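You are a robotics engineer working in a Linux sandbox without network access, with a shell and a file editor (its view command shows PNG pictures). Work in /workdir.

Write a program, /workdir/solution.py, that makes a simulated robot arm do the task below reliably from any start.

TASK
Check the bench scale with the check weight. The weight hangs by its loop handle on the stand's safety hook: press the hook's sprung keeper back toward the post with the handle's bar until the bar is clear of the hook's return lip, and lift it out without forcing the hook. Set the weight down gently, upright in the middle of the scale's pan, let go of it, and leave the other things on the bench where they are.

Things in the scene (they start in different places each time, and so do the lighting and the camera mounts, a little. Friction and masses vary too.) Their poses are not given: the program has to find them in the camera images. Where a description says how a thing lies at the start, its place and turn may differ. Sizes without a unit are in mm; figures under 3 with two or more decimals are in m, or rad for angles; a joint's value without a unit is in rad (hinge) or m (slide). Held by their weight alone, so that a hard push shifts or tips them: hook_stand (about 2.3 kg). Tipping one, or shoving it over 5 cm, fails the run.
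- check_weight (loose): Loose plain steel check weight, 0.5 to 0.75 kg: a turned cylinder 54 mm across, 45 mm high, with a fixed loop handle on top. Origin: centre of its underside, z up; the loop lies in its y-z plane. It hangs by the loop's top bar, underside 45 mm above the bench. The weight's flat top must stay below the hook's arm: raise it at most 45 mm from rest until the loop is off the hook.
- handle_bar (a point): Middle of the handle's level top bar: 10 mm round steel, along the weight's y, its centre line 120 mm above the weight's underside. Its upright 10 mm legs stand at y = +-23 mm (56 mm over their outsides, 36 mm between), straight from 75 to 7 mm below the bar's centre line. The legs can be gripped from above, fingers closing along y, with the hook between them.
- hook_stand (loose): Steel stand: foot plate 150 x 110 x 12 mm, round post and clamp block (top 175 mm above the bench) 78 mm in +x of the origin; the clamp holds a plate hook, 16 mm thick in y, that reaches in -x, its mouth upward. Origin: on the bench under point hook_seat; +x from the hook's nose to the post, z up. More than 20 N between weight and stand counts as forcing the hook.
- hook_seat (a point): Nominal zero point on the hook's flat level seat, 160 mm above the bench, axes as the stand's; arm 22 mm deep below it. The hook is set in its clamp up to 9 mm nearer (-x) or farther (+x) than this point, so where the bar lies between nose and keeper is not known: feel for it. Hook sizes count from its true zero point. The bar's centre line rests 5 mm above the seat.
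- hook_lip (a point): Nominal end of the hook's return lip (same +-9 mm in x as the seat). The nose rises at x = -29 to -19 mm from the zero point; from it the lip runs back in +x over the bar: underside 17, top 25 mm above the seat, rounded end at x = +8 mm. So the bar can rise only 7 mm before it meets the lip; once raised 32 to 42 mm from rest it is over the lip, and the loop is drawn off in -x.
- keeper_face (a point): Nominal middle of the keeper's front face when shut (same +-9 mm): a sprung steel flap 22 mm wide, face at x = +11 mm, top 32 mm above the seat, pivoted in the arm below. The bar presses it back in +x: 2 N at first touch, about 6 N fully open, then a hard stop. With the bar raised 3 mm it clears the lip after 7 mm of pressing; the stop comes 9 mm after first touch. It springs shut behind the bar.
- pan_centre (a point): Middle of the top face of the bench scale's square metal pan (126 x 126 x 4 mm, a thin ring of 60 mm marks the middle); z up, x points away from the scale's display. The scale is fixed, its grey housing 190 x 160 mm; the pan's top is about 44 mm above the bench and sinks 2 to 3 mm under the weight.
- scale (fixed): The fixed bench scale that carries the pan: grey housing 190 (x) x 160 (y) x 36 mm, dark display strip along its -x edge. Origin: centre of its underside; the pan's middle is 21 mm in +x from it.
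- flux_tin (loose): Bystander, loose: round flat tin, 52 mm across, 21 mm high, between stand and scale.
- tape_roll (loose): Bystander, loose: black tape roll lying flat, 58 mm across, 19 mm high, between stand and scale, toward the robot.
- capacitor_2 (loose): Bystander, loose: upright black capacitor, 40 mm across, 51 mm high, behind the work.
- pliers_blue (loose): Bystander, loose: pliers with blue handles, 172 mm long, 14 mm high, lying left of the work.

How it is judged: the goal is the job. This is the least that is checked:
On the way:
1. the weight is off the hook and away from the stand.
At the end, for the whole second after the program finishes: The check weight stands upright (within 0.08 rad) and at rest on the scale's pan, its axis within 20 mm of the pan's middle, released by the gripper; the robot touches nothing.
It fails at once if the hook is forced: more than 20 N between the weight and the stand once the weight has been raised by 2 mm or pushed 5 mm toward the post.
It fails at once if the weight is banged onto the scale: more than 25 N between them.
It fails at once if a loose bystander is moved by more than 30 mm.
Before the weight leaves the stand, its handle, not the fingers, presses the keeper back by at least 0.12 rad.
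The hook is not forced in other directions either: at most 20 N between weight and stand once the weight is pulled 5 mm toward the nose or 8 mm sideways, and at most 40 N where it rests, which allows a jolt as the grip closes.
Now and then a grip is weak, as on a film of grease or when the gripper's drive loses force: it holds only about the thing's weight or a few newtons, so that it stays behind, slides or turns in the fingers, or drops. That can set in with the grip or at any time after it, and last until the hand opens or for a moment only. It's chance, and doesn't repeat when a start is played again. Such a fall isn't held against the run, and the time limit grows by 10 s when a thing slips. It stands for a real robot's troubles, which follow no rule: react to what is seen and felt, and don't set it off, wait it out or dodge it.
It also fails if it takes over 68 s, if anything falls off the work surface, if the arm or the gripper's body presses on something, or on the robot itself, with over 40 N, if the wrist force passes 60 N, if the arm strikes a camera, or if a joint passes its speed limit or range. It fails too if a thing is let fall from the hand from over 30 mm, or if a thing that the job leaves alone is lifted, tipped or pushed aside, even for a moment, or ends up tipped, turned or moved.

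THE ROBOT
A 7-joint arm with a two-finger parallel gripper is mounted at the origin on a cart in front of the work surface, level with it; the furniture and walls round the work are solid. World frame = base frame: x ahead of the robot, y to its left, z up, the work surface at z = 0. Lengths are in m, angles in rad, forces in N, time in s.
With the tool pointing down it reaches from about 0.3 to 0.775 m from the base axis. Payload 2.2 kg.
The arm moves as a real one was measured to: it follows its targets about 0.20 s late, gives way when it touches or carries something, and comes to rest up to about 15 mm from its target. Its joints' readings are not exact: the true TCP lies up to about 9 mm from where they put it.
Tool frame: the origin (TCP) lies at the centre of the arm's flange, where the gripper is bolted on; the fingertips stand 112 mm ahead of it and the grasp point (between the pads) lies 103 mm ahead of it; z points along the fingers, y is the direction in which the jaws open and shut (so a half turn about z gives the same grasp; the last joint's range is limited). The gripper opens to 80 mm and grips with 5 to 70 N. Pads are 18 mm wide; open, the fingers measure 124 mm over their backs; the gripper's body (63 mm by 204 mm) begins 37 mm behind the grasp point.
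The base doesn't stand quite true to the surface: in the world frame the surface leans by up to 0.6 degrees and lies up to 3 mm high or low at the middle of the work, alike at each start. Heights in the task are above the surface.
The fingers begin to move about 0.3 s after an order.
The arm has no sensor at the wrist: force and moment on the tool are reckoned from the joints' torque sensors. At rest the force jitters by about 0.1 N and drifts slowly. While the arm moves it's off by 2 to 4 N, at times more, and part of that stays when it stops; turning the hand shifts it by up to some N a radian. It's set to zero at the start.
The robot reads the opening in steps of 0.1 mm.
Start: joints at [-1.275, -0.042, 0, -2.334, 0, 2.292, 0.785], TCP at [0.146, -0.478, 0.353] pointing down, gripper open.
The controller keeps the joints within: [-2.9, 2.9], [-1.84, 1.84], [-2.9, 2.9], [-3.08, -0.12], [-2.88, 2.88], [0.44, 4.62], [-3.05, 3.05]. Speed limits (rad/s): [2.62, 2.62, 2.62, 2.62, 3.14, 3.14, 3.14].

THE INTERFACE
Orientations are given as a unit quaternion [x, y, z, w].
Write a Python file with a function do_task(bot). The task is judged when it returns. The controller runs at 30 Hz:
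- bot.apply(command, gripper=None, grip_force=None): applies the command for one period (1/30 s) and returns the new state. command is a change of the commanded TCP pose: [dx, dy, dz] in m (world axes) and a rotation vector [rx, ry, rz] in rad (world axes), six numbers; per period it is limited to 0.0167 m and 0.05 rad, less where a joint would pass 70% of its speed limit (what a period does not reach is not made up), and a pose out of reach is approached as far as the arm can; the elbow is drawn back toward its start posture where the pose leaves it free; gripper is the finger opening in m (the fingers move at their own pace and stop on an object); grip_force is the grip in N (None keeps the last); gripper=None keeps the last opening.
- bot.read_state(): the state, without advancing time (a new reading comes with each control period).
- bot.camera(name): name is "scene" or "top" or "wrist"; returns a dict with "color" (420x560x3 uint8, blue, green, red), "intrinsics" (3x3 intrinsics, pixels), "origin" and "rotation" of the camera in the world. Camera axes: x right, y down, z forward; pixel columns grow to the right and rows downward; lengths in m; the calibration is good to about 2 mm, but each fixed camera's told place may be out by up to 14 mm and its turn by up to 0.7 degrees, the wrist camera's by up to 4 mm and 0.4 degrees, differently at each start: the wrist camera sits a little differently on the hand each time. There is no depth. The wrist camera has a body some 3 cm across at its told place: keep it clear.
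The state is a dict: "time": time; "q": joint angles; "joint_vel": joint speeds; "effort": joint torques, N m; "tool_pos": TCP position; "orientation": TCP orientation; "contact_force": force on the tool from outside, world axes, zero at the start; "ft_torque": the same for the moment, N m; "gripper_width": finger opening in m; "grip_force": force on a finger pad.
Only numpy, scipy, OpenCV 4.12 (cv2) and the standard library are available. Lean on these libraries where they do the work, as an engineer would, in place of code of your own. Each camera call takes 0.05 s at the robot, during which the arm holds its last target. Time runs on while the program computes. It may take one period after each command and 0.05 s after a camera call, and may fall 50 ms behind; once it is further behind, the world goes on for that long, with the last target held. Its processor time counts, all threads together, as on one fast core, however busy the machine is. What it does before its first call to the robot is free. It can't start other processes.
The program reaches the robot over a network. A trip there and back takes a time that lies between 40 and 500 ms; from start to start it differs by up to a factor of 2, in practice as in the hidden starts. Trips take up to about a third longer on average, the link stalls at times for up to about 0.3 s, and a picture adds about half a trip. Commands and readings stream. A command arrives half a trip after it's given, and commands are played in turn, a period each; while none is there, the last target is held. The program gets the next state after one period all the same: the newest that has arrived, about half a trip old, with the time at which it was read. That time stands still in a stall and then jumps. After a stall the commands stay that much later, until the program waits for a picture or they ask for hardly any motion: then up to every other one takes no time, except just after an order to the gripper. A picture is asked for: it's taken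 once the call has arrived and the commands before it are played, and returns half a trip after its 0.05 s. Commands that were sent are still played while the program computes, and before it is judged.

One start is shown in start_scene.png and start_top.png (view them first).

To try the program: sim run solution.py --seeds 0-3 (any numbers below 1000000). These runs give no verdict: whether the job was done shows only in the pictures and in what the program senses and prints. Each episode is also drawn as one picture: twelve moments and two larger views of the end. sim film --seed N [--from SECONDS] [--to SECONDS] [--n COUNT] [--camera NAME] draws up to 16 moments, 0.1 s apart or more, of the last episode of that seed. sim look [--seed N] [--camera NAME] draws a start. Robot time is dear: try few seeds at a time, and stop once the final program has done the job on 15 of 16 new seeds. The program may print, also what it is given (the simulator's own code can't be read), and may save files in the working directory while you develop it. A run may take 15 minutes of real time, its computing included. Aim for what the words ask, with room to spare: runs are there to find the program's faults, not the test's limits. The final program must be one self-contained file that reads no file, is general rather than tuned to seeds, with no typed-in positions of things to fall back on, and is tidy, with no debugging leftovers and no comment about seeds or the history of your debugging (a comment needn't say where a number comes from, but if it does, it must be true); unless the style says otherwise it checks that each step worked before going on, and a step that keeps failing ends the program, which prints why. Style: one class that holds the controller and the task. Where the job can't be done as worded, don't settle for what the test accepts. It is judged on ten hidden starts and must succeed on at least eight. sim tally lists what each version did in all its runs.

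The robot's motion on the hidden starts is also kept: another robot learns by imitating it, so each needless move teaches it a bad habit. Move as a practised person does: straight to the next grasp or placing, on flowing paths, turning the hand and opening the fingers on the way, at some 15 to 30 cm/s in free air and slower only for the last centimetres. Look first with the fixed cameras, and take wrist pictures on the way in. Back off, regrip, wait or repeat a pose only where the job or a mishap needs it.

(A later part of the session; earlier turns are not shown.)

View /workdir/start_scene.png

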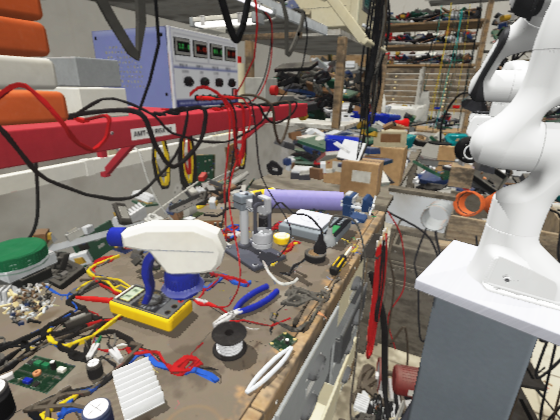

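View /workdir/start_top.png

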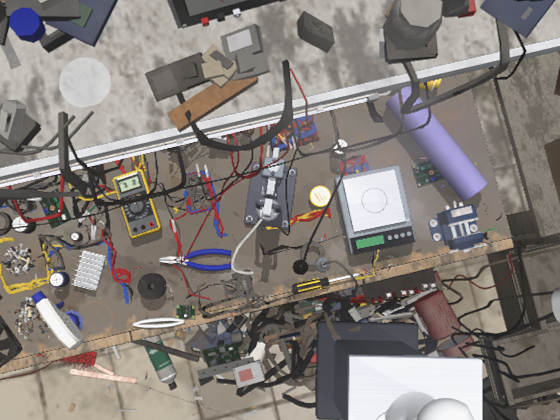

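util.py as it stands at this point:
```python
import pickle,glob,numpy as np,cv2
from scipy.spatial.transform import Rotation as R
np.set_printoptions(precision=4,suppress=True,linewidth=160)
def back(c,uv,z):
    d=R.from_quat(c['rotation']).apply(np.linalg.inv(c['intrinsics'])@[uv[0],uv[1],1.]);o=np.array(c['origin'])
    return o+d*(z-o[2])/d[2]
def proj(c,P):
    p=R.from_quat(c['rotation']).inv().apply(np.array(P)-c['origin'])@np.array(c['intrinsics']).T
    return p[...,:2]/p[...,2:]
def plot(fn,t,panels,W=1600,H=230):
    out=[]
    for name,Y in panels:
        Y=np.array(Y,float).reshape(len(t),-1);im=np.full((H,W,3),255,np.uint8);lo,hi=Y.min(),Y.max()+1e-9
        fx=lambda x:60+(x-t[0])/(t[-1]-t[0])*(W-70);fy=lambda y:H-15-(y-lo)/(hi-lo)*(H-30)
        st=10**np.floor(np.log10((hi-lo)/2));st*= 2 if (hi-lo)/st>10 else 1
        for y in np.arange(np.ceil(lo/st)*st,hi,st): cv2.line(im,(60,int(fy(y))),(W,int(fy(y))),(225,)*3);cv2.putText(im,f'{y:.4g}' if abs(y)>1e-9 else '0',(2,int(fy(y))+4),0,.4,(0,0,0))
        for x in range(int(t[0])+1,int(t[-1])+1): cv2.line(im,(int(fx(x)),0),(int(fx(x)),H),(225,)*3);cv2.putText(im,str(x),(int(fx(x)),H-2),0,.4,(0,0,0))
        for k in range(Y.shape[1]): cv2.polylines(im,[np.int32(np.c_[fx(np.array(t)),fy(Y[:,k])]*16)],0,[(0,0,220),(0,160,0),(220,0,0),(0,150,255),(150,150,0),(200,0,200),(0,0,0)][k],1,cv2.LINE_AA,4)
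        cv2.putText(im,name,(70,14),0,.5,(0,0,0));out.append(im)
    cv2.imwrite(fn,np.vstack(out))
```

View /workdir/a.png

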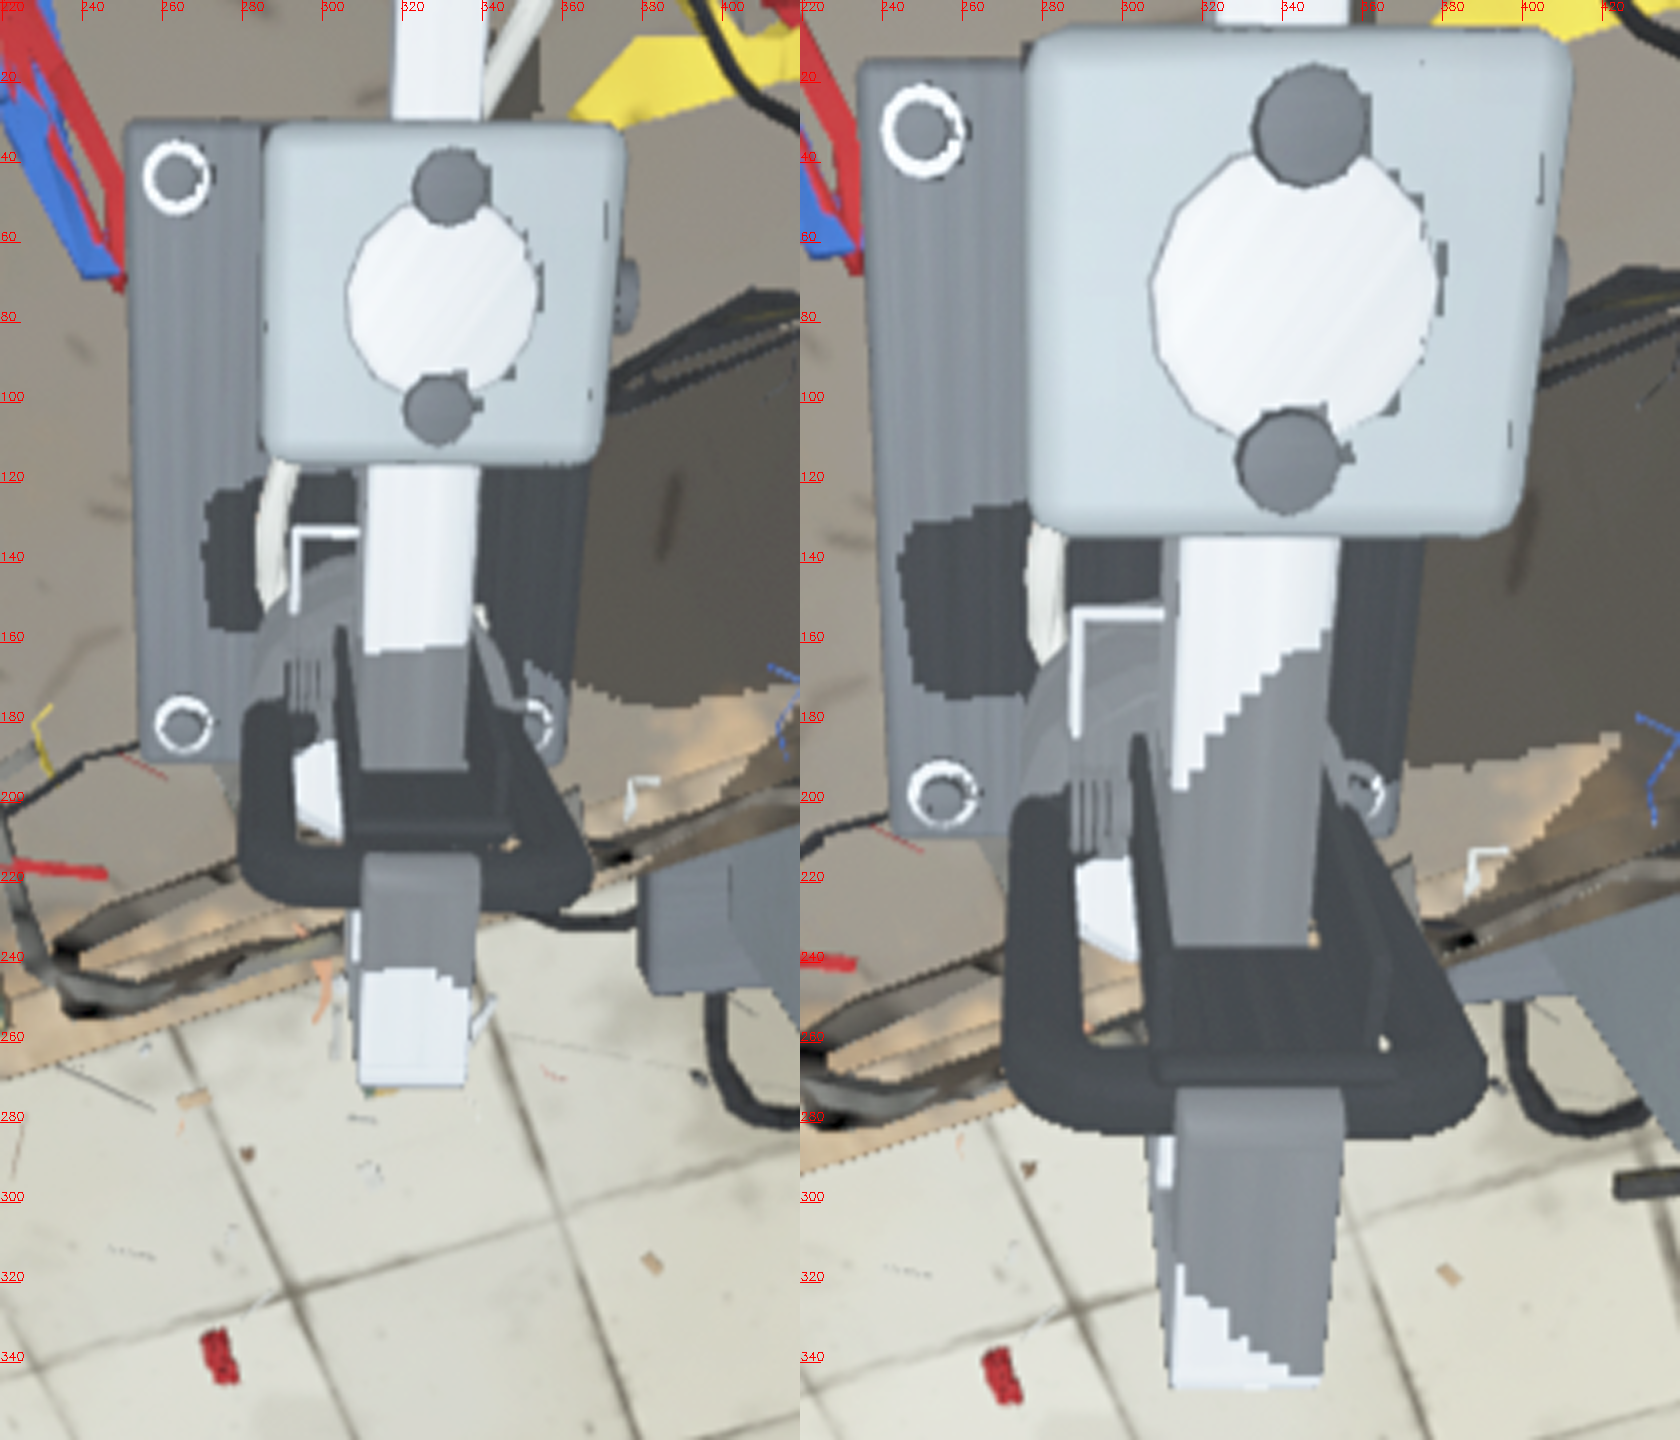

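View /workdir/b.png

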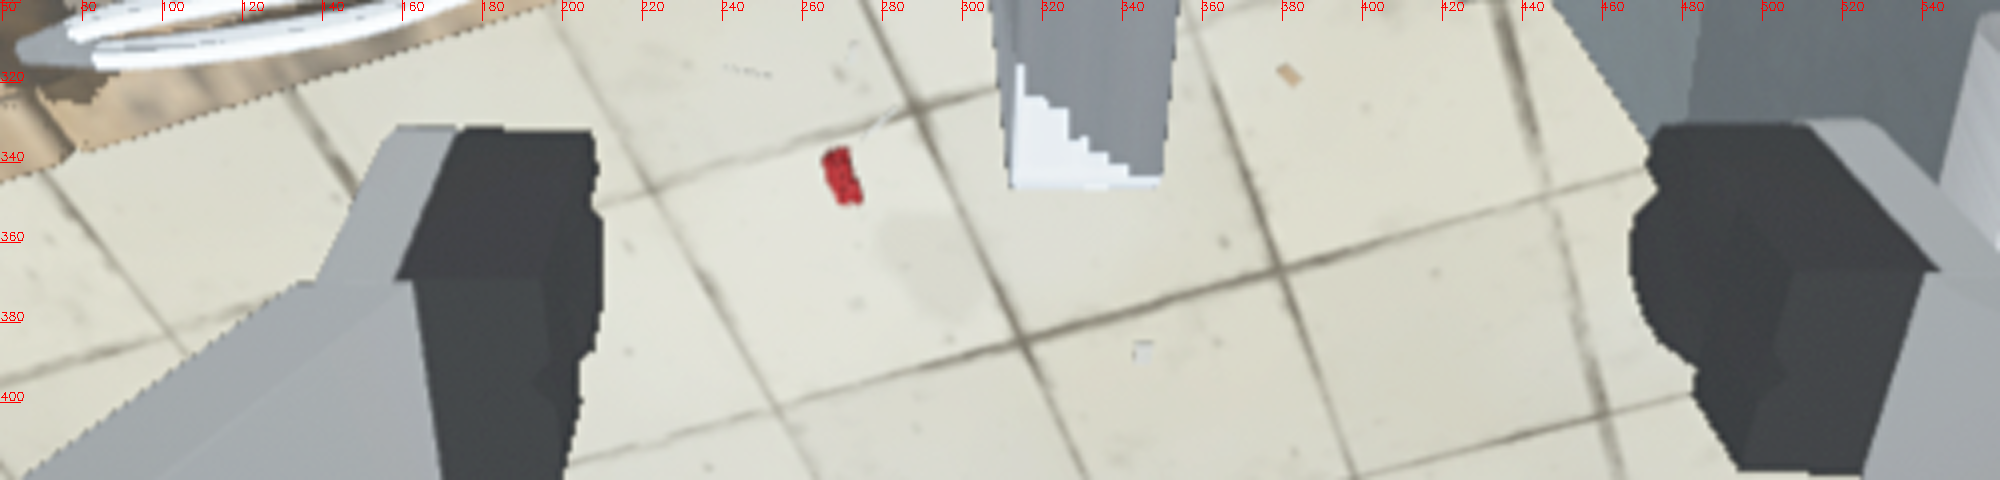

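```bash
cd /workdir; mkdir -p looks; time (for s in $(seq 0 47); do for c in top wrist; do f=$(sim look --seed $s --camera $c | cut -d' ' -f2); mv $f looks/${c}_$s.png; done; done); python3 -c "
from util import *
I=[cv2.imread(f'looks/wrist_{i}.png')[300:,100:] for i in range(24)]
cv2.imwrite('a.png',np.vstack([np.hstack(I[i:i+4]) for i in range(0,24,4)]))
I=[cv2.imread(f'looks/top_{i}.png')[90:320,150:480] for i in range(36)]
cv2.imwrite('b.png',np.vstack([np.hstack(I[i:i+6]) for i in range(0,36,6)]))
"
```

View /workdir/a.png

View /workdir/b.png

```text

real	3m2.078s
user	0m2.542s
sys	0m0.571s
```

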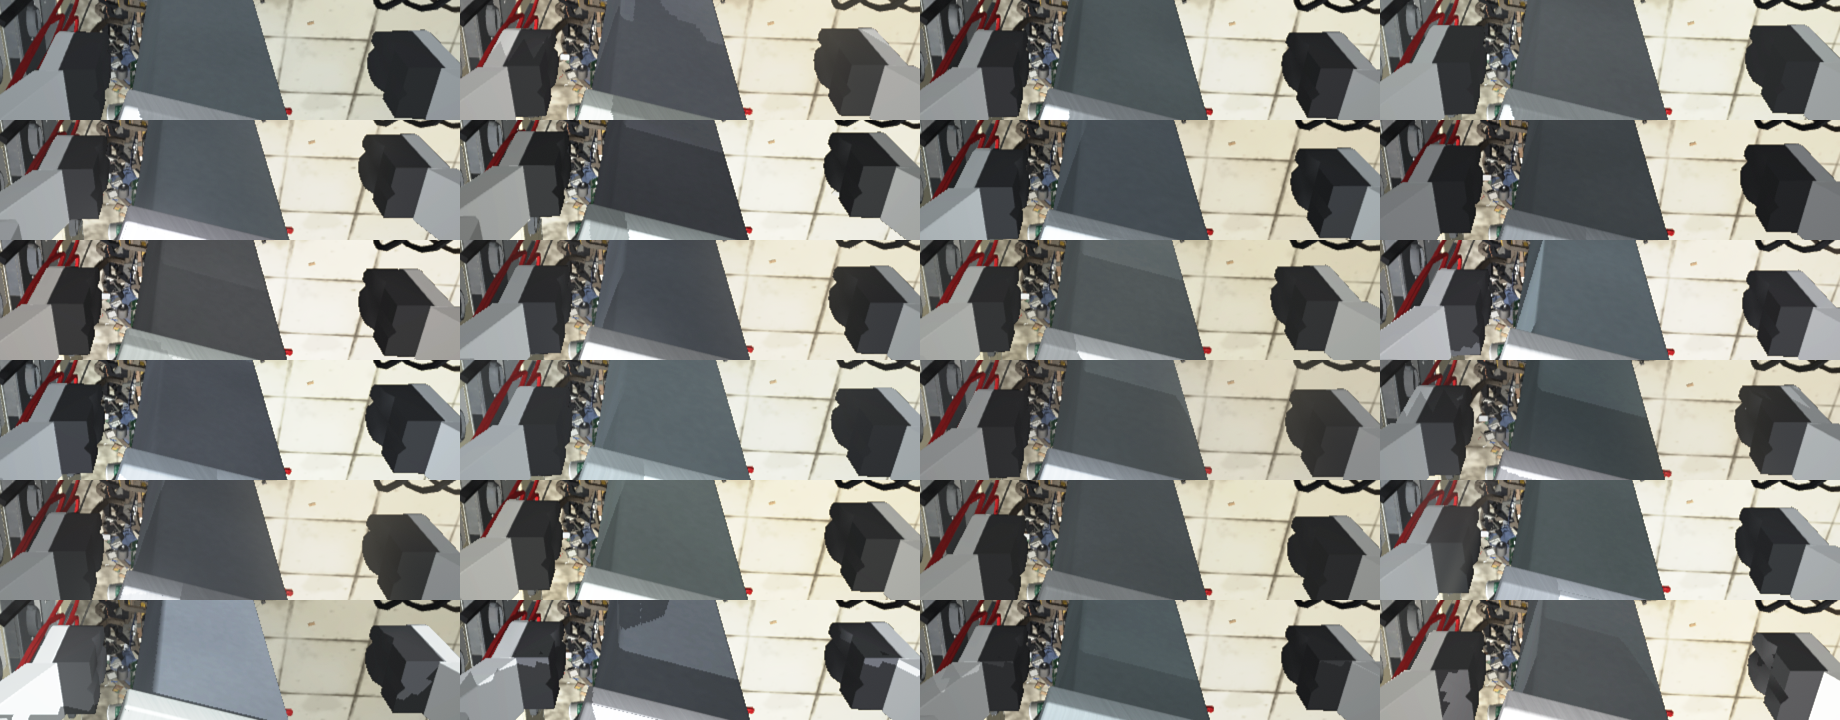

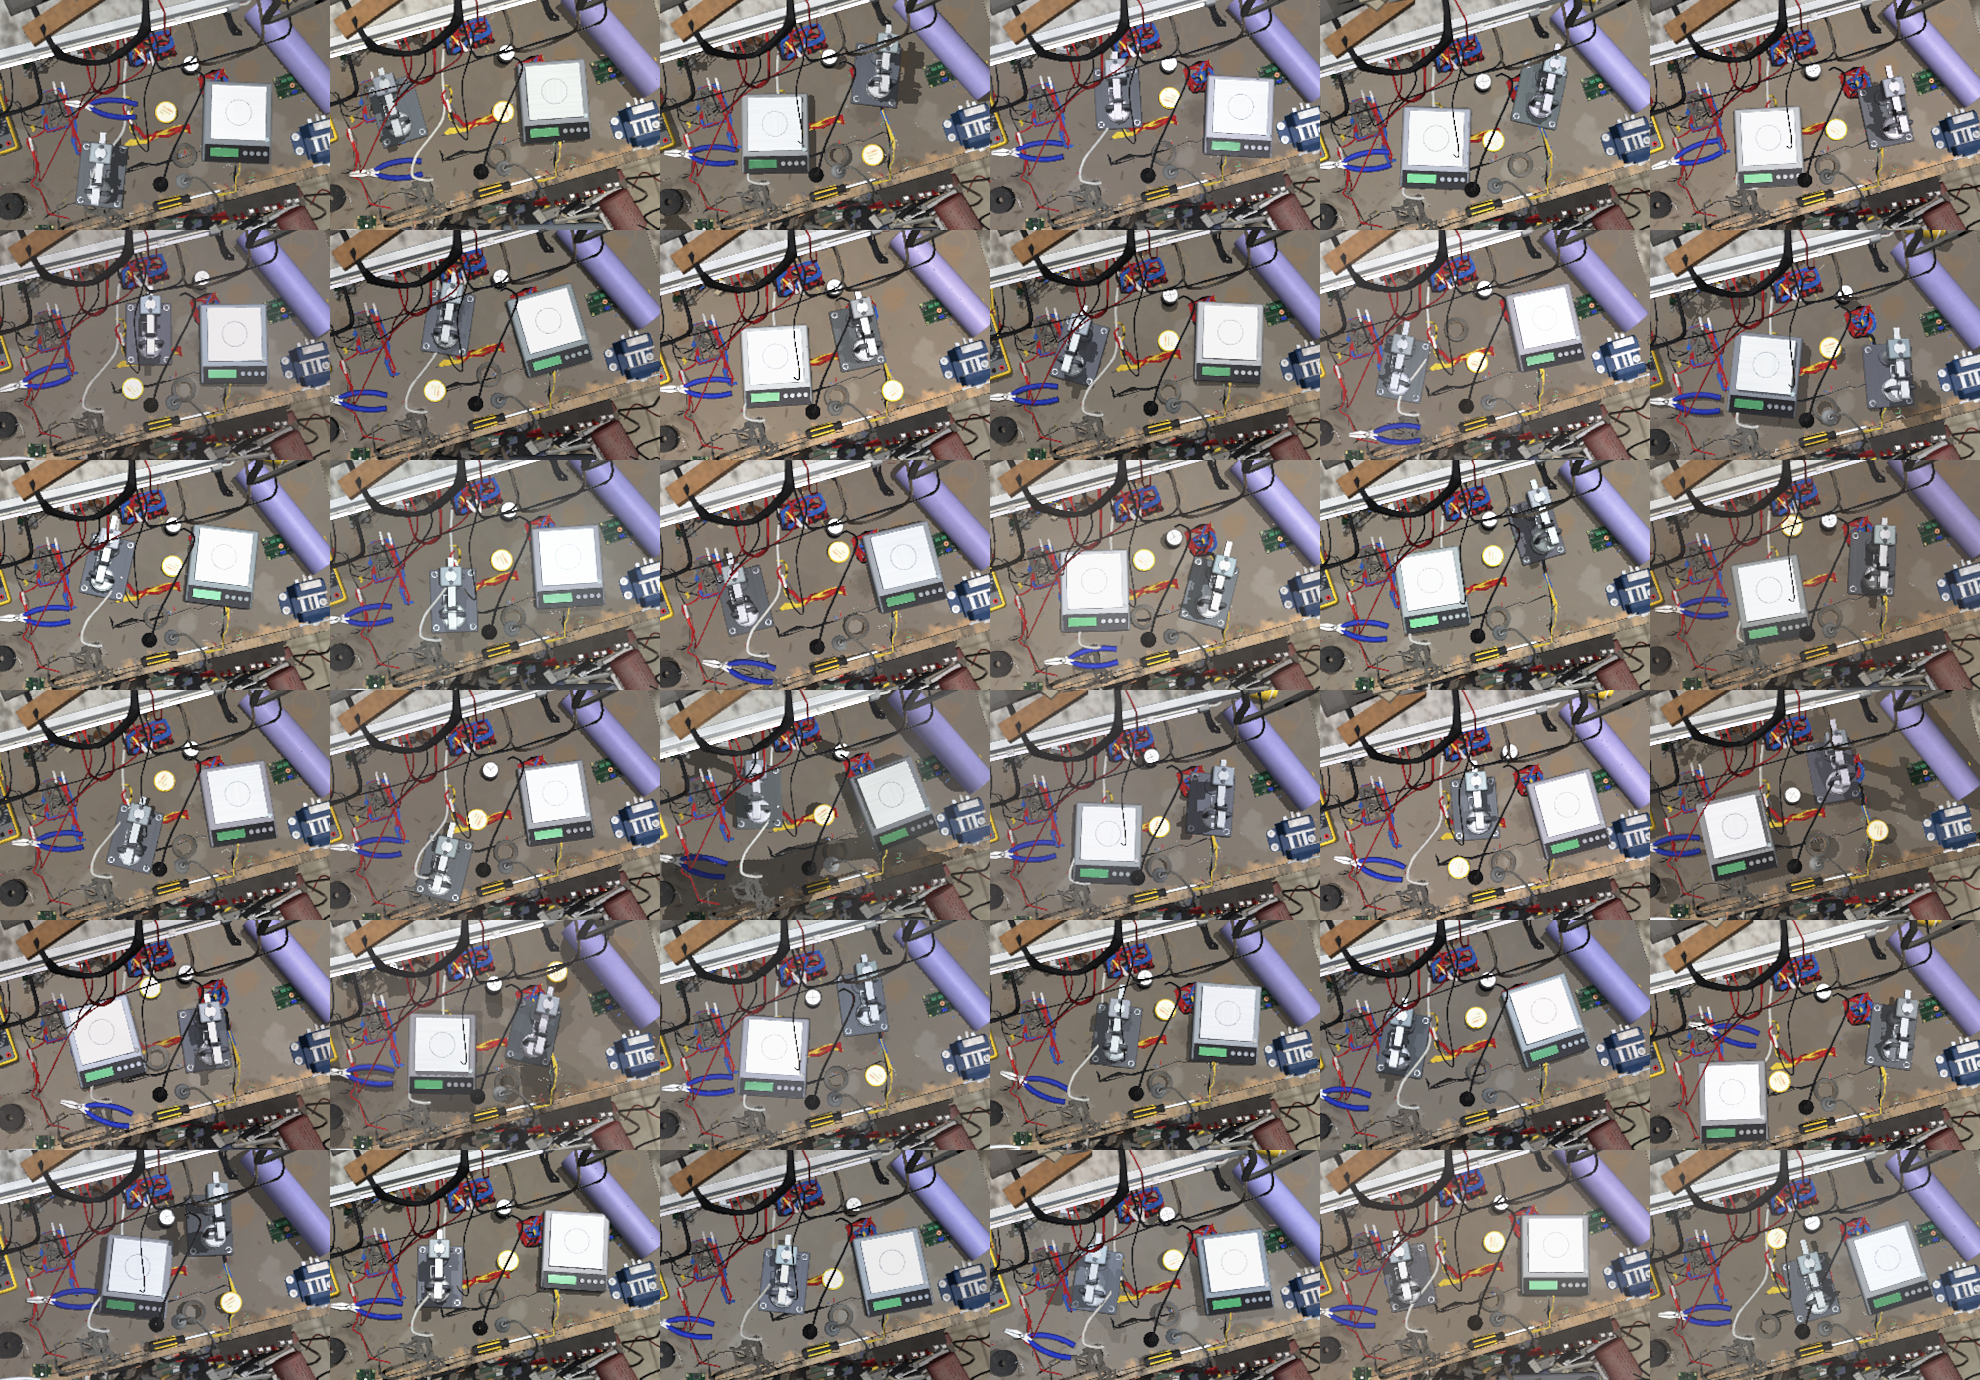

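```bash
cd /workdir; cat > g.py <<'E'
from util import *
from scipy.optimize import least_squares
log,p=pickle.load(open('data/ex1.pkl','rb'))
a=lambda X,Y:(220+X/4-.375,Y/4-.375); b=lambda X,Y:(220+(X-800)/4-.375,Y/4-.375)
F=dict(w1=(a(177,177),b(922,131)),w2=(a(183,724),b(942,794)),disc=(a(443,298),b(1293,295)),s1=(a(451,186),b(1310,126)),s2=(a(438,410),b(1288,461)),
 n1=(a(358,1086),b(1170,1388)),n2=(a(466,1086),b(1322,1388)),k1=(a(360,770),b(1174,946)),p1=(a(124,119),b(858,58)),p2=(a(140,763),b(890,838)),
 cA=(a(262,122),b(1026,27)),cB=(a(628,122),b(1574,27)),cC=(a(262,466),b(1029,537)),cD=(a(599,466),b(1519,537)),lipL=(a(362,852),b(1176,1088)),lipR=(a(480,852),b(1345,1088)),
 barL=(a(300,906),b(1080,1137)),legL=(a(239,850),b(1002,1040)),legR=(a(595,880),b(1487,1070)),discL=(a(346,298),b(1150,295)),wL=(a(143,177),b(882,131)))
Z=dict(w1=.013,w2=.013,disc=.176,s1=.178,s2=.178,n1=.185,n2=.185,k1=.192,p1=.011,p2=.011,cA=.173,cB=.173,cC=.173,cD=.173,lipL=.183,lipR=.183,barL=.162,legL=.162,legR=.162,discL=.176,wL=.013)
def cam(i,x):
    c=dict(p[i]);c['origin']=c['origin']+x[:3];return c
def res(x,i):
    c=cam(i+1,x);q={k:R.from_euler('z',-x[3]).apply(back(c,F[k][i],Z[k])-[.352,.4235,0]) for k in F}
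    return q,[q['p1'][0]-.11,q['p2'][0]+.04,q['p1'][1]-.055,q['p2'][1]-.055,q['disc'][0]-.078,q['disc'][1],q['n1'][1]-.008,q['n2'][1]+.008]
Q=[]
for i in(0,1):
    r=least_squares(lambda x:res(x,i)[1],[0,0,0,-.11]);print(r.x,r.fun*1e3);Q.append(res(r.x,i)[0])
for k in F:print(k,Q[0][k]*1e3,Q[1][k]*1e3)
E
python3 g.py
```

```text
[ 0.0008  0.0089  0.0017 -0.1103] [ 1.2451  0.5217  0.448  -0.2702 -1.7668  0.282  -0.2531 -0.2067]
[ 0.002   0.0081  0.0008 -0.1081] [ 1.0449  0.6283  0.2281  0.0195 -1.6731  0.5397 -0.2795 -0.5077]
w1 [99.4446 43.6122 13.    ] [99.2234 43.9593 13.    ]
w2 [-28.2062  43.3266  13.    ] [-28.3876  43.311   13.    ]
disc [ 76.2332   0.282  176.    ] [ 76.3269   0.5397 176.    ]
s1 [ 89.0841   0.2373 178.    ] [ 88.9899   0.3482 178.    ]
s2 [ 62.7457   0.3913 178.    ] [ 62.958    0.3805 178.    ]
n1 [-32.9232   7.7469 185.    ] [-32.5498   7.7205 185.    ]
n2 [-32.6743  -8.2067 185.    ] [-32.532   -8.5077 185.    ]
k1 [ 18.482    9.6564 192.    ] [ 23.2217   9.8999 192.    ]
p1 [111.2451  55.448   11.    ] [111.0449  55.2281  11.    ]
p2 [-39.4783  54.7298  11.    ] [-39.3717  55.0195  11.    ]
cA [ 96.3746  23.4695 173.    ] [ 96.3797  23.0309 173.    ]
cB [ 96.7691 -21.7336 173.    ] [ 96.6829 -21.33   173.    ]
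cC [ 54.8962  23.0073 173.    ] [ 55.4052  22.8208 173.    ]
cD [ 55.3835 -22.0499 173.    ] [ 55.6364 -22.0412 173.    ]
lipL [  3.4633   8.3426 183.    ] [  3.2645   8.2501 183.    ]
lipR [  3.6882  -8.182  183.    ] [  3.3106  -8.4403 183.    ]
barL [-14.005  16.306 162.   ] [-16.2811  17.0429 162.    ]
legL [ -4.645   25.9938 162.    ] [ -3.3654  26.0566 162.    ]
legR [ -8.9257 -29.7567 162.    ] [ -7.1286 -29.5528 162.    ]
discL [ 76.1133  12.57   176.    ] [ 76.2546  12.5863 176.    ]
wL [99.3755 51.2583 13.    ] [99.1762 51.1879 13.    ]
```

```bash
cd /workdir; cat > g2.py <<'E'
from util import *
from scipy.optimize import least_squares
d=pickle.load(open(glob.glob('data/cap*0.35864*')[0],'rb'))
s=d['s'];T=R.from_quat(s['orientation']);w=d['wrist']
o=T.inv().apply(w['origin']-s['tool_pos']);r=(T.inv()*R.from_quat(w['rotation']))
px=np.array([(456,130),(396,279),(412,283),(442,478),(592,131),(1808,124),(1940,269),(1924,273),(1862,474),(1662,124)])/4+[59.625,299.625]
def res(x):
    c=dict(origin=o+x[:3],rotation=(r*R.from_rotvec([0,0,x[10]])).as_quat(),intrinsics=w['intrinsics']);a1,a2,z2,a3,a4,x4,a5=x[3:10];h=.0402;x0=.0088
    P=[(x0,k*y,z) if i!=3 else (x4,k*y,z) for k in(-1,1) for i,(y,z) in enumerate([(h+a1,.112),(h+a2,z2),(h+a3,z2),(h+a3,z2),(h+a5,.112)])]
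    e=(proj(c,P)-px);e[3]=0;e[8]=0
    for k,i in((-1,3),(1,8)):
        q=proj(c,[(x0,k*(h+a3),z2),(-.005,k*(h+a4),z2)]);u=q[1]-q[0];v=px[i]-q[0];e[i,0]=(u[0]*v[1]-u[1]*v[0])/np.linalg.norm(u)
    return np.r_[e.ravel(),x4,a5*1e3]
x=least_squares(res,[0,0,0,.01,.01,.094,.01,.01,0,0,0]);print(x.x*1e3,x.fun)
E
python3 g2.py
```

```text
[ 4.0632 -3.3621  1.9685 10.594  10.4868 97.1026  9.4354  9.4854 -0.      0.      5.9164] [-0.0289  0.2305 -0.3739  0.5936 -0.3694 -0.4316 -0.3252  0.      1.2265 -0.2399 -0.0328 -0.3821 -0.3736  0.6703 -0.3758 -0.3046 -0.3299  0.      1.2275
 -0.1619 -0.      0.    ]
```

```bash
cd /workdir; cat > vis.py <<'E'
import cv2
import numpy as np
from scipy.optimize import least_squares
from scipy.spatial.transform import Rotation

MM = 1e-3
UP = np.array([0.0, 0.0, 1.0])


# Edge models. A row is a point (3), the edge's direction there (3), the shade to its left as
# the camera sees it, and a radius if the edge is the right-hand outline of a round rod.
LIGHT, DARK, ANY = 1, -1, 0


def line(a, b, count, shade=ANY, radius=0.0):
    """Edge points between a and b, given in mm."""
    a, b = np.array(a) * MM, np.array(b) * MM
    points = np.linspace(a, b, 2 * count + 1)[1::2]
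    rest = np.r_[(b - a) / np.linalg.norm(b - a), shade, radius * MM]
    return np.c_[points, np.tile(rest, (count, 1))]


def circle(centre, radius, count, inside=ANY):
    angle = np.arange(count) * 2 * np.pi / count
    cos, sin, zero = np.cos(angle), np.sin(angle), np.zeros(count)
    return np.c_[(centre + radius * np.c_[cos, sin, zero]) * MM, -sin, cos, zero, zero + inside, zero]


def rectangle(x0, x1, y0, y1, z, count, inside=ANY):
    corners = np.array([(x0, y0, z), (x1, y0, z), (x1, y1, z), (x0, y1, z)])
    return np.vstack([line(0.9 * a + 0.1 * b, 0.1 * a + 0.9 * b, count, inside)
                      for a, b in zip(corners, np.roll(corners, -1, axis=0))])


def strip(x0, x1, half_width, z, count, inside=ANY):
    return np.vstack([line((x0, -half_width, z), (x1, -half_width, z), count, inside),
                      line((x1, half_width, z), (x0, half_width, z), count, inside)])


def rod(a, b, count):
    return np.vstack([line(a, b, count, DARK, 5), line(b, a, count, DARK, 5)])


def placed(edges, origin, rotation):
    matrix = rotation.as_matrix().T
    return np.c_[edges[:, :3] @ matrix + origin, edges[:, 3:6] @ matrix, edges[:, 6:]]


def turn(yaw):
    return Rotation.from_rotvec([0.0, 0.0, yaw])


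def posed(edges, pose):
    """A pose is x, y, z, yaw and, if given, two small tilts about the world's x and y."""
    return placed(edges, pose[:3], attitude(pose))


def attitude(pose):
    return Rotation.from_euler("zxy", pose[3:6]) if len(pose) > 4 else turn(pose[3])


def unit(vectors):
    return vectors / np.linalg.norm(vectors, axis=-1, keepdims=True)


def project(view, points):
    pixels = (points - view["origin"]) @ view["projection"].T
    return pixels[:, :2] / pixels[:, 2:]


def outline(view, edges):
    """The edges' points, those of rods moved out to the rod's outline."""
    sight = edges[:, :3] - view["origin"]
    return edges[:, :3] + edges[:, 7:] * unit(np.cross(sight, edges[:, 3:6]))


def make_view(picture, origin, rotation):
    grey = cv2.cvtColor(picture["color"], cv2.COLOR_BGR2GRAY).astype(np.float32)
    return {"grey": grey, "origin": np.array(origin),
            "projection": picture["intrinsics"] @ rotation.as_matrix().T}


def search(view, edges, centre, span, cell, yaws):
    """Best level pose of a model within centre +- span, and its score between 0 and 1.

    The picture is rectified at each height of the model, and each edge point votes with the
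    contrast found across it.
    """
    margin = int(np.linalg.norm(edges[:, :2], axis=1).max() / cell + edges[:, 7].max() / cell) + 2
    half = np.ceil(np.array(span) / cell).astype(int)
    corner = centre[:2] - (half + margin) * cell
    size = 2 * half + 1
    layers = {}

    def contrast(z):
        if z not in layers:
            plane = np.c_[[0, cell, 0], [cell, 0, 0], np.r_[corner, z] - view["origin"]]
            flat = cv2.warpPerspective(
                view["grey"], view["projection"] @ plane, tuple(int(n) for n in size[::-1] + 2 * margin),
                flags=cv2.INTER_LINEAR | cv2.WARP_INVERSE_MAP, borderMode=cv2.BORDER_REPLICATE)
            flat = cv2.GaussianBlur(np.log(flat + 20), (0, 0), 0.7)
            dx, dy = cv2.Sobel(flat, -1, 0, 1), cv2.Sobel(flat, -1, 1, 0)
            norm = cv2.magnitude(dx, dy) + 0.4
            layers[z] = dx / norm, dy / norm
        return layers[z]

    best_score, best_pose = -1.0, None
    for yaw in yaws:
        model = placed(edges, centre, turn(yaw))
        points = outline(view, model)
        sight = points - view["origin"]
        along = unit(model[:, 3:6] - sight * model[:, 5:6] / sight[:, 2:])
        heights = np.round(points[:, 2], 3)
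        cells = np.rint((points[:, :2] - centre[:2]) / cell).astype(int) + margin
        votes = np.zeros(size, np.float32)
        for (i, j), z, (tx, ty, _), shade in zip(cells, heights, along, model[:, 6]):
            dx, dy = (layer[i:i + size[0], j:j + size[1]] for layer in contrast(z))
            across = cv2.addWeighted(dx, -ty * (shade or 1), dy, tx * (shade or 1), 0)
            votes += across if shade else np.abs(across)
        index = np.unravel_index(votes.argmax(), size)
        if votes[index] / len(edges) > best_score:
            best_score = votes[index] / len(edges)
            best_pose = np.r_[centre[:2] + (index - half) * cell, centre[2], yaw]
    return best_pose, best_score


def match(view, edges, reach):
    """Nearest fitting edge in the picture within reach pixels: place, normal and trust."""
    points = outline(view, edges)
    pixels = project(view, points)
    along = unit(project(view, points + MM * edges[:, 3:6]) - pixels)
    normals = np.c_[along[:, 1], -along[:, 0]]
    steps = np.arange(-reach - 1.5, reach + 1.6, 0.5)
    grid = pixels[:, None] + steps[:, None] * normals[:, None]
    profile = sum(cv2.remap(view["grey"], np.float32(grid + shift * along[:, None]), None,
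                            cv2.INTER_LINEAR, borderMode=cv2.BORDER_REPLICATE) for shift in (-1, 0, 1)) / 3
    rise = profile[:, 4:] - profile[:, :-4]
    rise = np.where(edges[:, 6:7] == ANY, np.abs(rise), rise * edges[:, 6:7])
    before, peak, after = rise[:, :-2], rise[:, 1:-1], rise[:, 2:]
    strength = np.tanh(peak / (0.1 * (profile[:, 5:-1] + profile[:, 1:-5]) + 4))
    strength *= (peak >= before) & (peak > after) & (peak > 3)
    pick = np.arange(len(edges)), (strength * np.exp(-(steps[3:-3] / reach) ** 2)).argmax(axis=1)
    fraction = (after - before)[pick] / np.maximum((2 * peak - before - after)[pick], 1e-3) / 2
    found = pixels + (steps[3:-3][pick[1]] + 0.5 * np.clip(fraction, -1, 1))[:, None] * normals
    inside = np.all((pixels > 3) & (pixels < np.array(view["grey"].shape[::-1]) - 4), axis=1)
    return found, normals, strength[pick] * inside


def fit(view, model, start, spread, reaches=(5, 3, 2)):
    """Adjust the parameters of model(), known to about start +- spread, to the picture's edges.

    Returns them and the share of the model's points that end up on an edge.
    """
    start, spread = np.array(start, float), np.array(spread)
    change = np.zeros(len(start))
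    for reach in reaches:
        found, normals, trust = match(view, model(start + change * spread), reach)

        def misses(change):
            pixels = project(view, outline(view, model(start + change * spread)))
            return np.sum((pixels - found) * normals, axis=1)

        change = least_squares(lambda c: np.r_[misses(c) * trust, 0.5 * c], change, loss="cauchy",
                               f_scale=reach / 4, ftol=1e-3, max_nfev=8).x
    return start + change * spread, np.mean((np.abs(misses(change)) < 1) & (trust > 0.2))


def unhidden(view, edges, pose, boxes):
    """The edges of a model that no box (corners in mm, in the model's frame) hides."""
    eye = attitude(pose).inv().apply(view["origin"] - pose[:3])
    points = outline({"origin": eye}, edges)
    seen = np.ones(len(edges), bool)
    for box in np.array(boxes) * MM:
        near, far = np.sort((box[:, None] - points) / (eye - points + 1e-9), axis=0)
        enter, leave = near.max(axis=1), far.min(axis=1)
        seen &= (enter > leave) | (enter < 0)
    return edges[seen]
E
cat > t1.py <<'E'
from util import *
from vis import *
import time
cv2.setNumThreads(1)
d=pickle.load(open(glob.glob('data/cap*0.35864*')[0],'rb'))
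W=[(35+a*64,b*43.5,13) for a in(-1,1) for b in(-1,1)]
STAND=np.vstack([rectangle(57,99,-22.5,22.5,173,5,LIGHT),rectangle(-40,110,-55,55,11,6),strip(20,54,8,160,5,LIGHT),strip(-22,-10,8,185,3,LIGHT),strip(102,116,8,160,2,LIGHT)]+[circle(w,7.7,6,LIGHT) for w in W])
SCALE=np.vstack([rectangle(-63,63,-63,63,44,8,LIGHT),line((-108,60,36),(-108,5,36),4,LIGHT),line((-86,5,36),(-86,60,36),4,LIGHT)])
def draw(im,v,E,k=1,o=(0,0),c=(0,0,255)):
    for p in project(v,outline(v,E)): cv2.circle(im,tuple(np.int32(((p-o+.5)*k-.5)*16)),20,c,-1,cv2.LINE_AA,4)
if __name__=='__main__':
  out=[]
  for s in range(48):
    c=dict(d['top']);c['color']=cv2.imread(f'looks/top_{s}.png');v=make_view(c,c['origin'],R.from_quat(c['rotation']))
    t=time.process_time();C=np.array([.5,.25,0])
    p,sc=search(v,STAND,C,(.28,.5),.003,np.arange(-.7,.71,.07));t1=time.process_time()
    q,sq=search(v,SCALE,C,(.28,.5),.006,np.arange(-.7,.71,.1));t2=time.process_time()
    p2,a=fit(v,lambda x:posed(STAND,x),p,[.005,.005,.001,.05],(2,1.5));q2,b=fit(v,lambda x:posed(SCALE,x),q,[.005,.005,.001,.05],(3,2))
    print(s,p2,'%.2f %.2f'%(sc,a),q2,'%.2f %.2f'%(sq,b),'%.2f %.2f %.2f'%(t1-t,t2-t1,time.process_time()-t2))
    im=c['color'].copy();draw(im,v,posed(STAND,p2));draw(im,v,posed(SCALE,q2));out.append(im[90:320,180:440])
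  cv2.imwrite('b.png',np.vstack([np.hstack(out[i:i+8]) for i in range(0,48,8)]))
E
python3 t1.py
```

View /workdir/b.png

```text
0 [ 0.3518  0.4245 -0.0002 -0.1064] 0.52 0.72 [ 0.5303  0.1016 -0.0002 -0.0526] 0.78 0.85 0.06 0.01 0.02
1 [ 0.5011  0.4923 -0.0001  0.2818] 0.44 0.66 [ 0.5807  0.1334 -0.0003  0.0582] 0.75 0.95 0.05 0.01 0.01
2 [ 0.5903  0.1512 -0.0001 -0.0961] 0.49 0.74 [ 0.5074  0.3895 -0.0001 -0.0181] 0.70 0.65 0.06 0.01 0.01
3 [ 0.5359  0.359  -0.0002  0.051 ] 0.47 0.66 [ 0.5451  0.0725 -0.0003 -0.0823] 0.71 0.80 0.06 0.01 0.01
4 [ 0.5435  0.1472 -0.0001 -0.2276] 0.51 0.80 [ 0.4716  0.3864 -0.0003 -0.0476] 0.66 0.90 0.06 0.01 0.01
5 [ 0.4937  0.0962 -0.0001  0.1981] 0.58 0.68 [ 0.4764  0.3798 -0.      0.0597] 0.67 0.78 0.06 0.01 0.01
6 [ 0.5196  0.3099 -0.0001 -0.0032] 0.54 0.69 [ 0.552   0.1104 -0.0002 -0.041 ] 0.70 0.72 0.06 0.01 0.01
7 [ 0.5469  0.3826 -0.0001 -0.138 ] 0.55 0.62 [ 0.582   0.1473 -0.0003  0.2668] 0.78 0.90 0.06 0.01 0.01
8 [ 0.5118  0.1845 -0.0001  0.2086] 0.52 0.75 [0.5024 0.4017 0.     0.0702] 0.59 0.70 0.06 0.01 0.01
9 [ 0.4806  0.4618 -0.     -0.2905] 0.52 0.75 [ 0.5564  0.0968 -0.0001 -0.085 ] 0.72 0.85 0.06 0.01 0.01
10 [ 0.4404  0.4683 -0.     -0.1795] 0.41 0.59 [ 0.5908  0.1332 -0.0002  0.1627] 0.75 0.70 0.06 0.01 0.01
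11 [ 0.4222  0.0954 -0.      0.0856] 0.54 0.73 [ 0.4788  0.3869 -0.0001 -0.1067] 0.75 0.88 0.06 0.01 0.01
12 [ 0.5136  0.4148 -0.0001 -0.2235] 0.45 0.70 [ 0.5692  0.1341 -0.0005 -0.1513] 0.76 0.75 0.06 0.01 0.01
13 [ 0.4314  0.3702 -0.0001  0.0346] 0.54 0.73 [0.5674 0.1019 0.0001 0.0522] 0.71 0.93 0.06 0.01 0.01
14 [0.4343 0.4551 0.     0.2347] 0.46 0.81 [ 0.566   0.0893 -0.0002  0.2274] 0.75 0.90 0.06 0.01 0.01
15 [ 0.4545  0.1529 -0.0001 -0.2637] 0.50 0.76 [ 0.5125  0.4136 -0.0001 -0.0007] 0.60 0.82 0.06 0.01 0.01
16 [ 0.6049  0.1402 -0.      0.2909] 0.52 0.76 [ 0.5158  0.4004 -0.      0.1291] 0.75 0.80 0.06 0.01 0.01
17 [ 0.5198  0.1356 -0.     -0.0629] 0.55 0.76 [ 0.4902  0.3794 -0.      0.1623] 0.74 0.90 0.06 0.01 0.01
18 [ 0.4143  0.3537 -0.0002 -0.2623] 0.49 0.68 [ 0.5536  0.1037 -0.0002  0.1348] 0.74 0.85 0.06 0.01 0.01
19 [ 0.3481  0.4006 -0.0002 -0.2576] 0.48 0.69 [ 0.5546  0.1321 -0.0002  0.0963] 0.79 0.70 0.06 0.01 0.01
20 [ 0.6494  0.375  -0.0001 -0.6985] 0.37 0.36 [ 0.5512  0.1141 -0.0209  0.3557] 0.78 0.85 0.06 0.01 0.01
21 [ 0.4958  0.1408 -0.0002 -0.0895] 0.47 0.67 [ 0.461   0.3811 -0.0002 -0.0709] 0.72 0.75 0.06 0.01 0.01
22 [ 0.4843  0.2923 -0.0002  0.0763] 0.56 0.81 [ 0.5292  0.0752 -0.0348  0.2416] 0.74 0.90 0.06 0.01 0.01
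23 [0.5818 0.2201 0.0002 0.1962] 0.46 0.60 [ 0.4776  0.4608 -0.0227  0.2262] 0.81 0.88 0.06 0.01 0.01
24 [ 0.4834  0.1739 -0.0001  0.1342] 0.57 0.70 [0.53   0.4128 0.     0.0971] 0.64 0.40 0.06 0.01 0.01
25 [ 0.4995  0.1843 -0.0001 -0.219 ] 0.44 0.66 [ 0.5036  0.3957 -0.0054 -0.0338] 0.69 0.88 0.06 0.01 0.01
26 [ 0.5721  0.178  -0.      0.1468] 0.50 0.73 [ 0.5012  0.3901 -0.0001 -0.0733] 0.68 0.75 0.06 0.01 0.01
27 [ 0.4915  0.3657 -0.0002 -0.1225] 0.52 0.68 [ 0.5785  0.1005 -0.0001 -0.0896] 0.73 0.72 0.06 0.01 0.01
28 [ 0.4728  0.4689 -0.     -0.1556] 0.49 0.74 [ 0.5819  0.135  -0.0007  0.3059] 0.75 0.90 0.06 0.01 0.01
29 [ 0.4898  0.0944 -0.0001 -0.1409] 0.53 0.77 [ 0.3938  0.4665 -0.0258  0.0246] 0.75 0.95 0.06 0.01 0.01
30 [ 0.5885  0.1623 -0.0001  0.0377] 0.47 0.67 [ 0.5246  0.3352 -0.0349 -0.1239] 0.74 0.95 0.06 0.01 0.01
31 [ 0.4687  0.4008 -0.0002 -0.0509] 0.50 0.67 [ 0.5838  0.0797 -0.0002 -0.0823] 0.76 0.72 0.07 0.01 0.01
32 [ 0.4542  0.37   -0.0002 -0.0962] 0.49 0.76 [ 0.5325  0.1169 -0.0004  0.153 ] 0.75 0.75 0.06 0.01 0.01
33 [ 0.4576  0.4162  0.     -0.1578] 0.42 0.68 [ 0.5312  0.0884 -0.0005  0.1173] 0.77 0.85 0.06 0.01 0.01
34 [ 0.4654  0.4472 -0.0002  0.2027] 0.51 0.80 [ 0.5716  0.1065 -0.0006 -0.0055] 0.74 0.80 0.06 0.01 0.01
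35 [ 0.4387  0.2715 -0.0001  0.2605] 0.49 0.76 [ 0.5426  0.1007 -0.0171  0.2898] 0.74 0.90 0.06 0.01 0.01
36 [ 0.5009  0.0771  0.     -0.0544] 0.50 0.64 [0.4855 0.3771 0.0001 0.2824] 0.72 0.72 0.06 0.01 0.01
37 [ 0.5118  0.3875 -0.      0.1033] 0.51 0.78 [ 0.5526  0.0982 -0.0005 -0.1588] 0.79 0.80 0.07 0.01 0.01
38 [ 0.4226  0.0816 -0.0002  0.0975] 0.50 0.68 [ 0.4933  0.3906 -0.0002  0.0914] 0.73 0.62 0.07 0.01 0.01
39 [ 0.3716  0.399  -0.0002 -0.104 ] 0.50 0.69 [ 0.5737  0.0853 -0.0004 -0.0237] 0.72 0.88 0.06 0.01 0.01
40 [ 0.4975  0.4231 -0.0001 -0.3008] 0.47 0.74 [ 0.557   0.0844 -0.0002 -0.0116] 0.68 0.90 0.07 0.01 0.01
41 [ 0.471   0.4091 -0.      0.0174] 0.46 0.78 [ 0.5293  0.1462 -0.0005 -0.0074] 0.73 0.82 0.06 0.01 0.01
42 [ 0.4473  0.3446 -0.0001 -0.1994] 0.49 0.69 [ 0.5192  0.0966 -0.0008  0.131 ] 0.76 0.80 0.06 0.01 0.01
43 [ 0.6126  0.1571 -0.      0.2273] 0.51 0.75 [ 0.5367  0.3976 -0.0003  0.0093] 0.57 0.68 0.06 0.01 0.01
44 [ 0.4238  0.3939 -0.0002  0.1607] 0.52 0.74 [ 0.5709  0.1127 -0.0008 -0.0935] 0.77 0.85 0.06 0.01 0.01
45 [ 0.4935  0.15   -0.0001  0.2035] 0.56 0.73 [ 0.4758  0.4082 -0.0174  0.1499] 0.80 0.90 0.06 0.01 0.01
46 [ 0.5392  0.1107 -0.0002 -0.0643] 0.51 0.74 [ 0.5211  0.316  -0.0004 -0.0159] 0.66 0.88 0.06 0.01 0.01
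47 [ 0.5539  0.1343 -0.0002 -0.2047] 0.54 0.70 [ 0.5169  0.3701 -0.0003  0.296 ] 0.69 0.93 0.06 0.01 0.01
```

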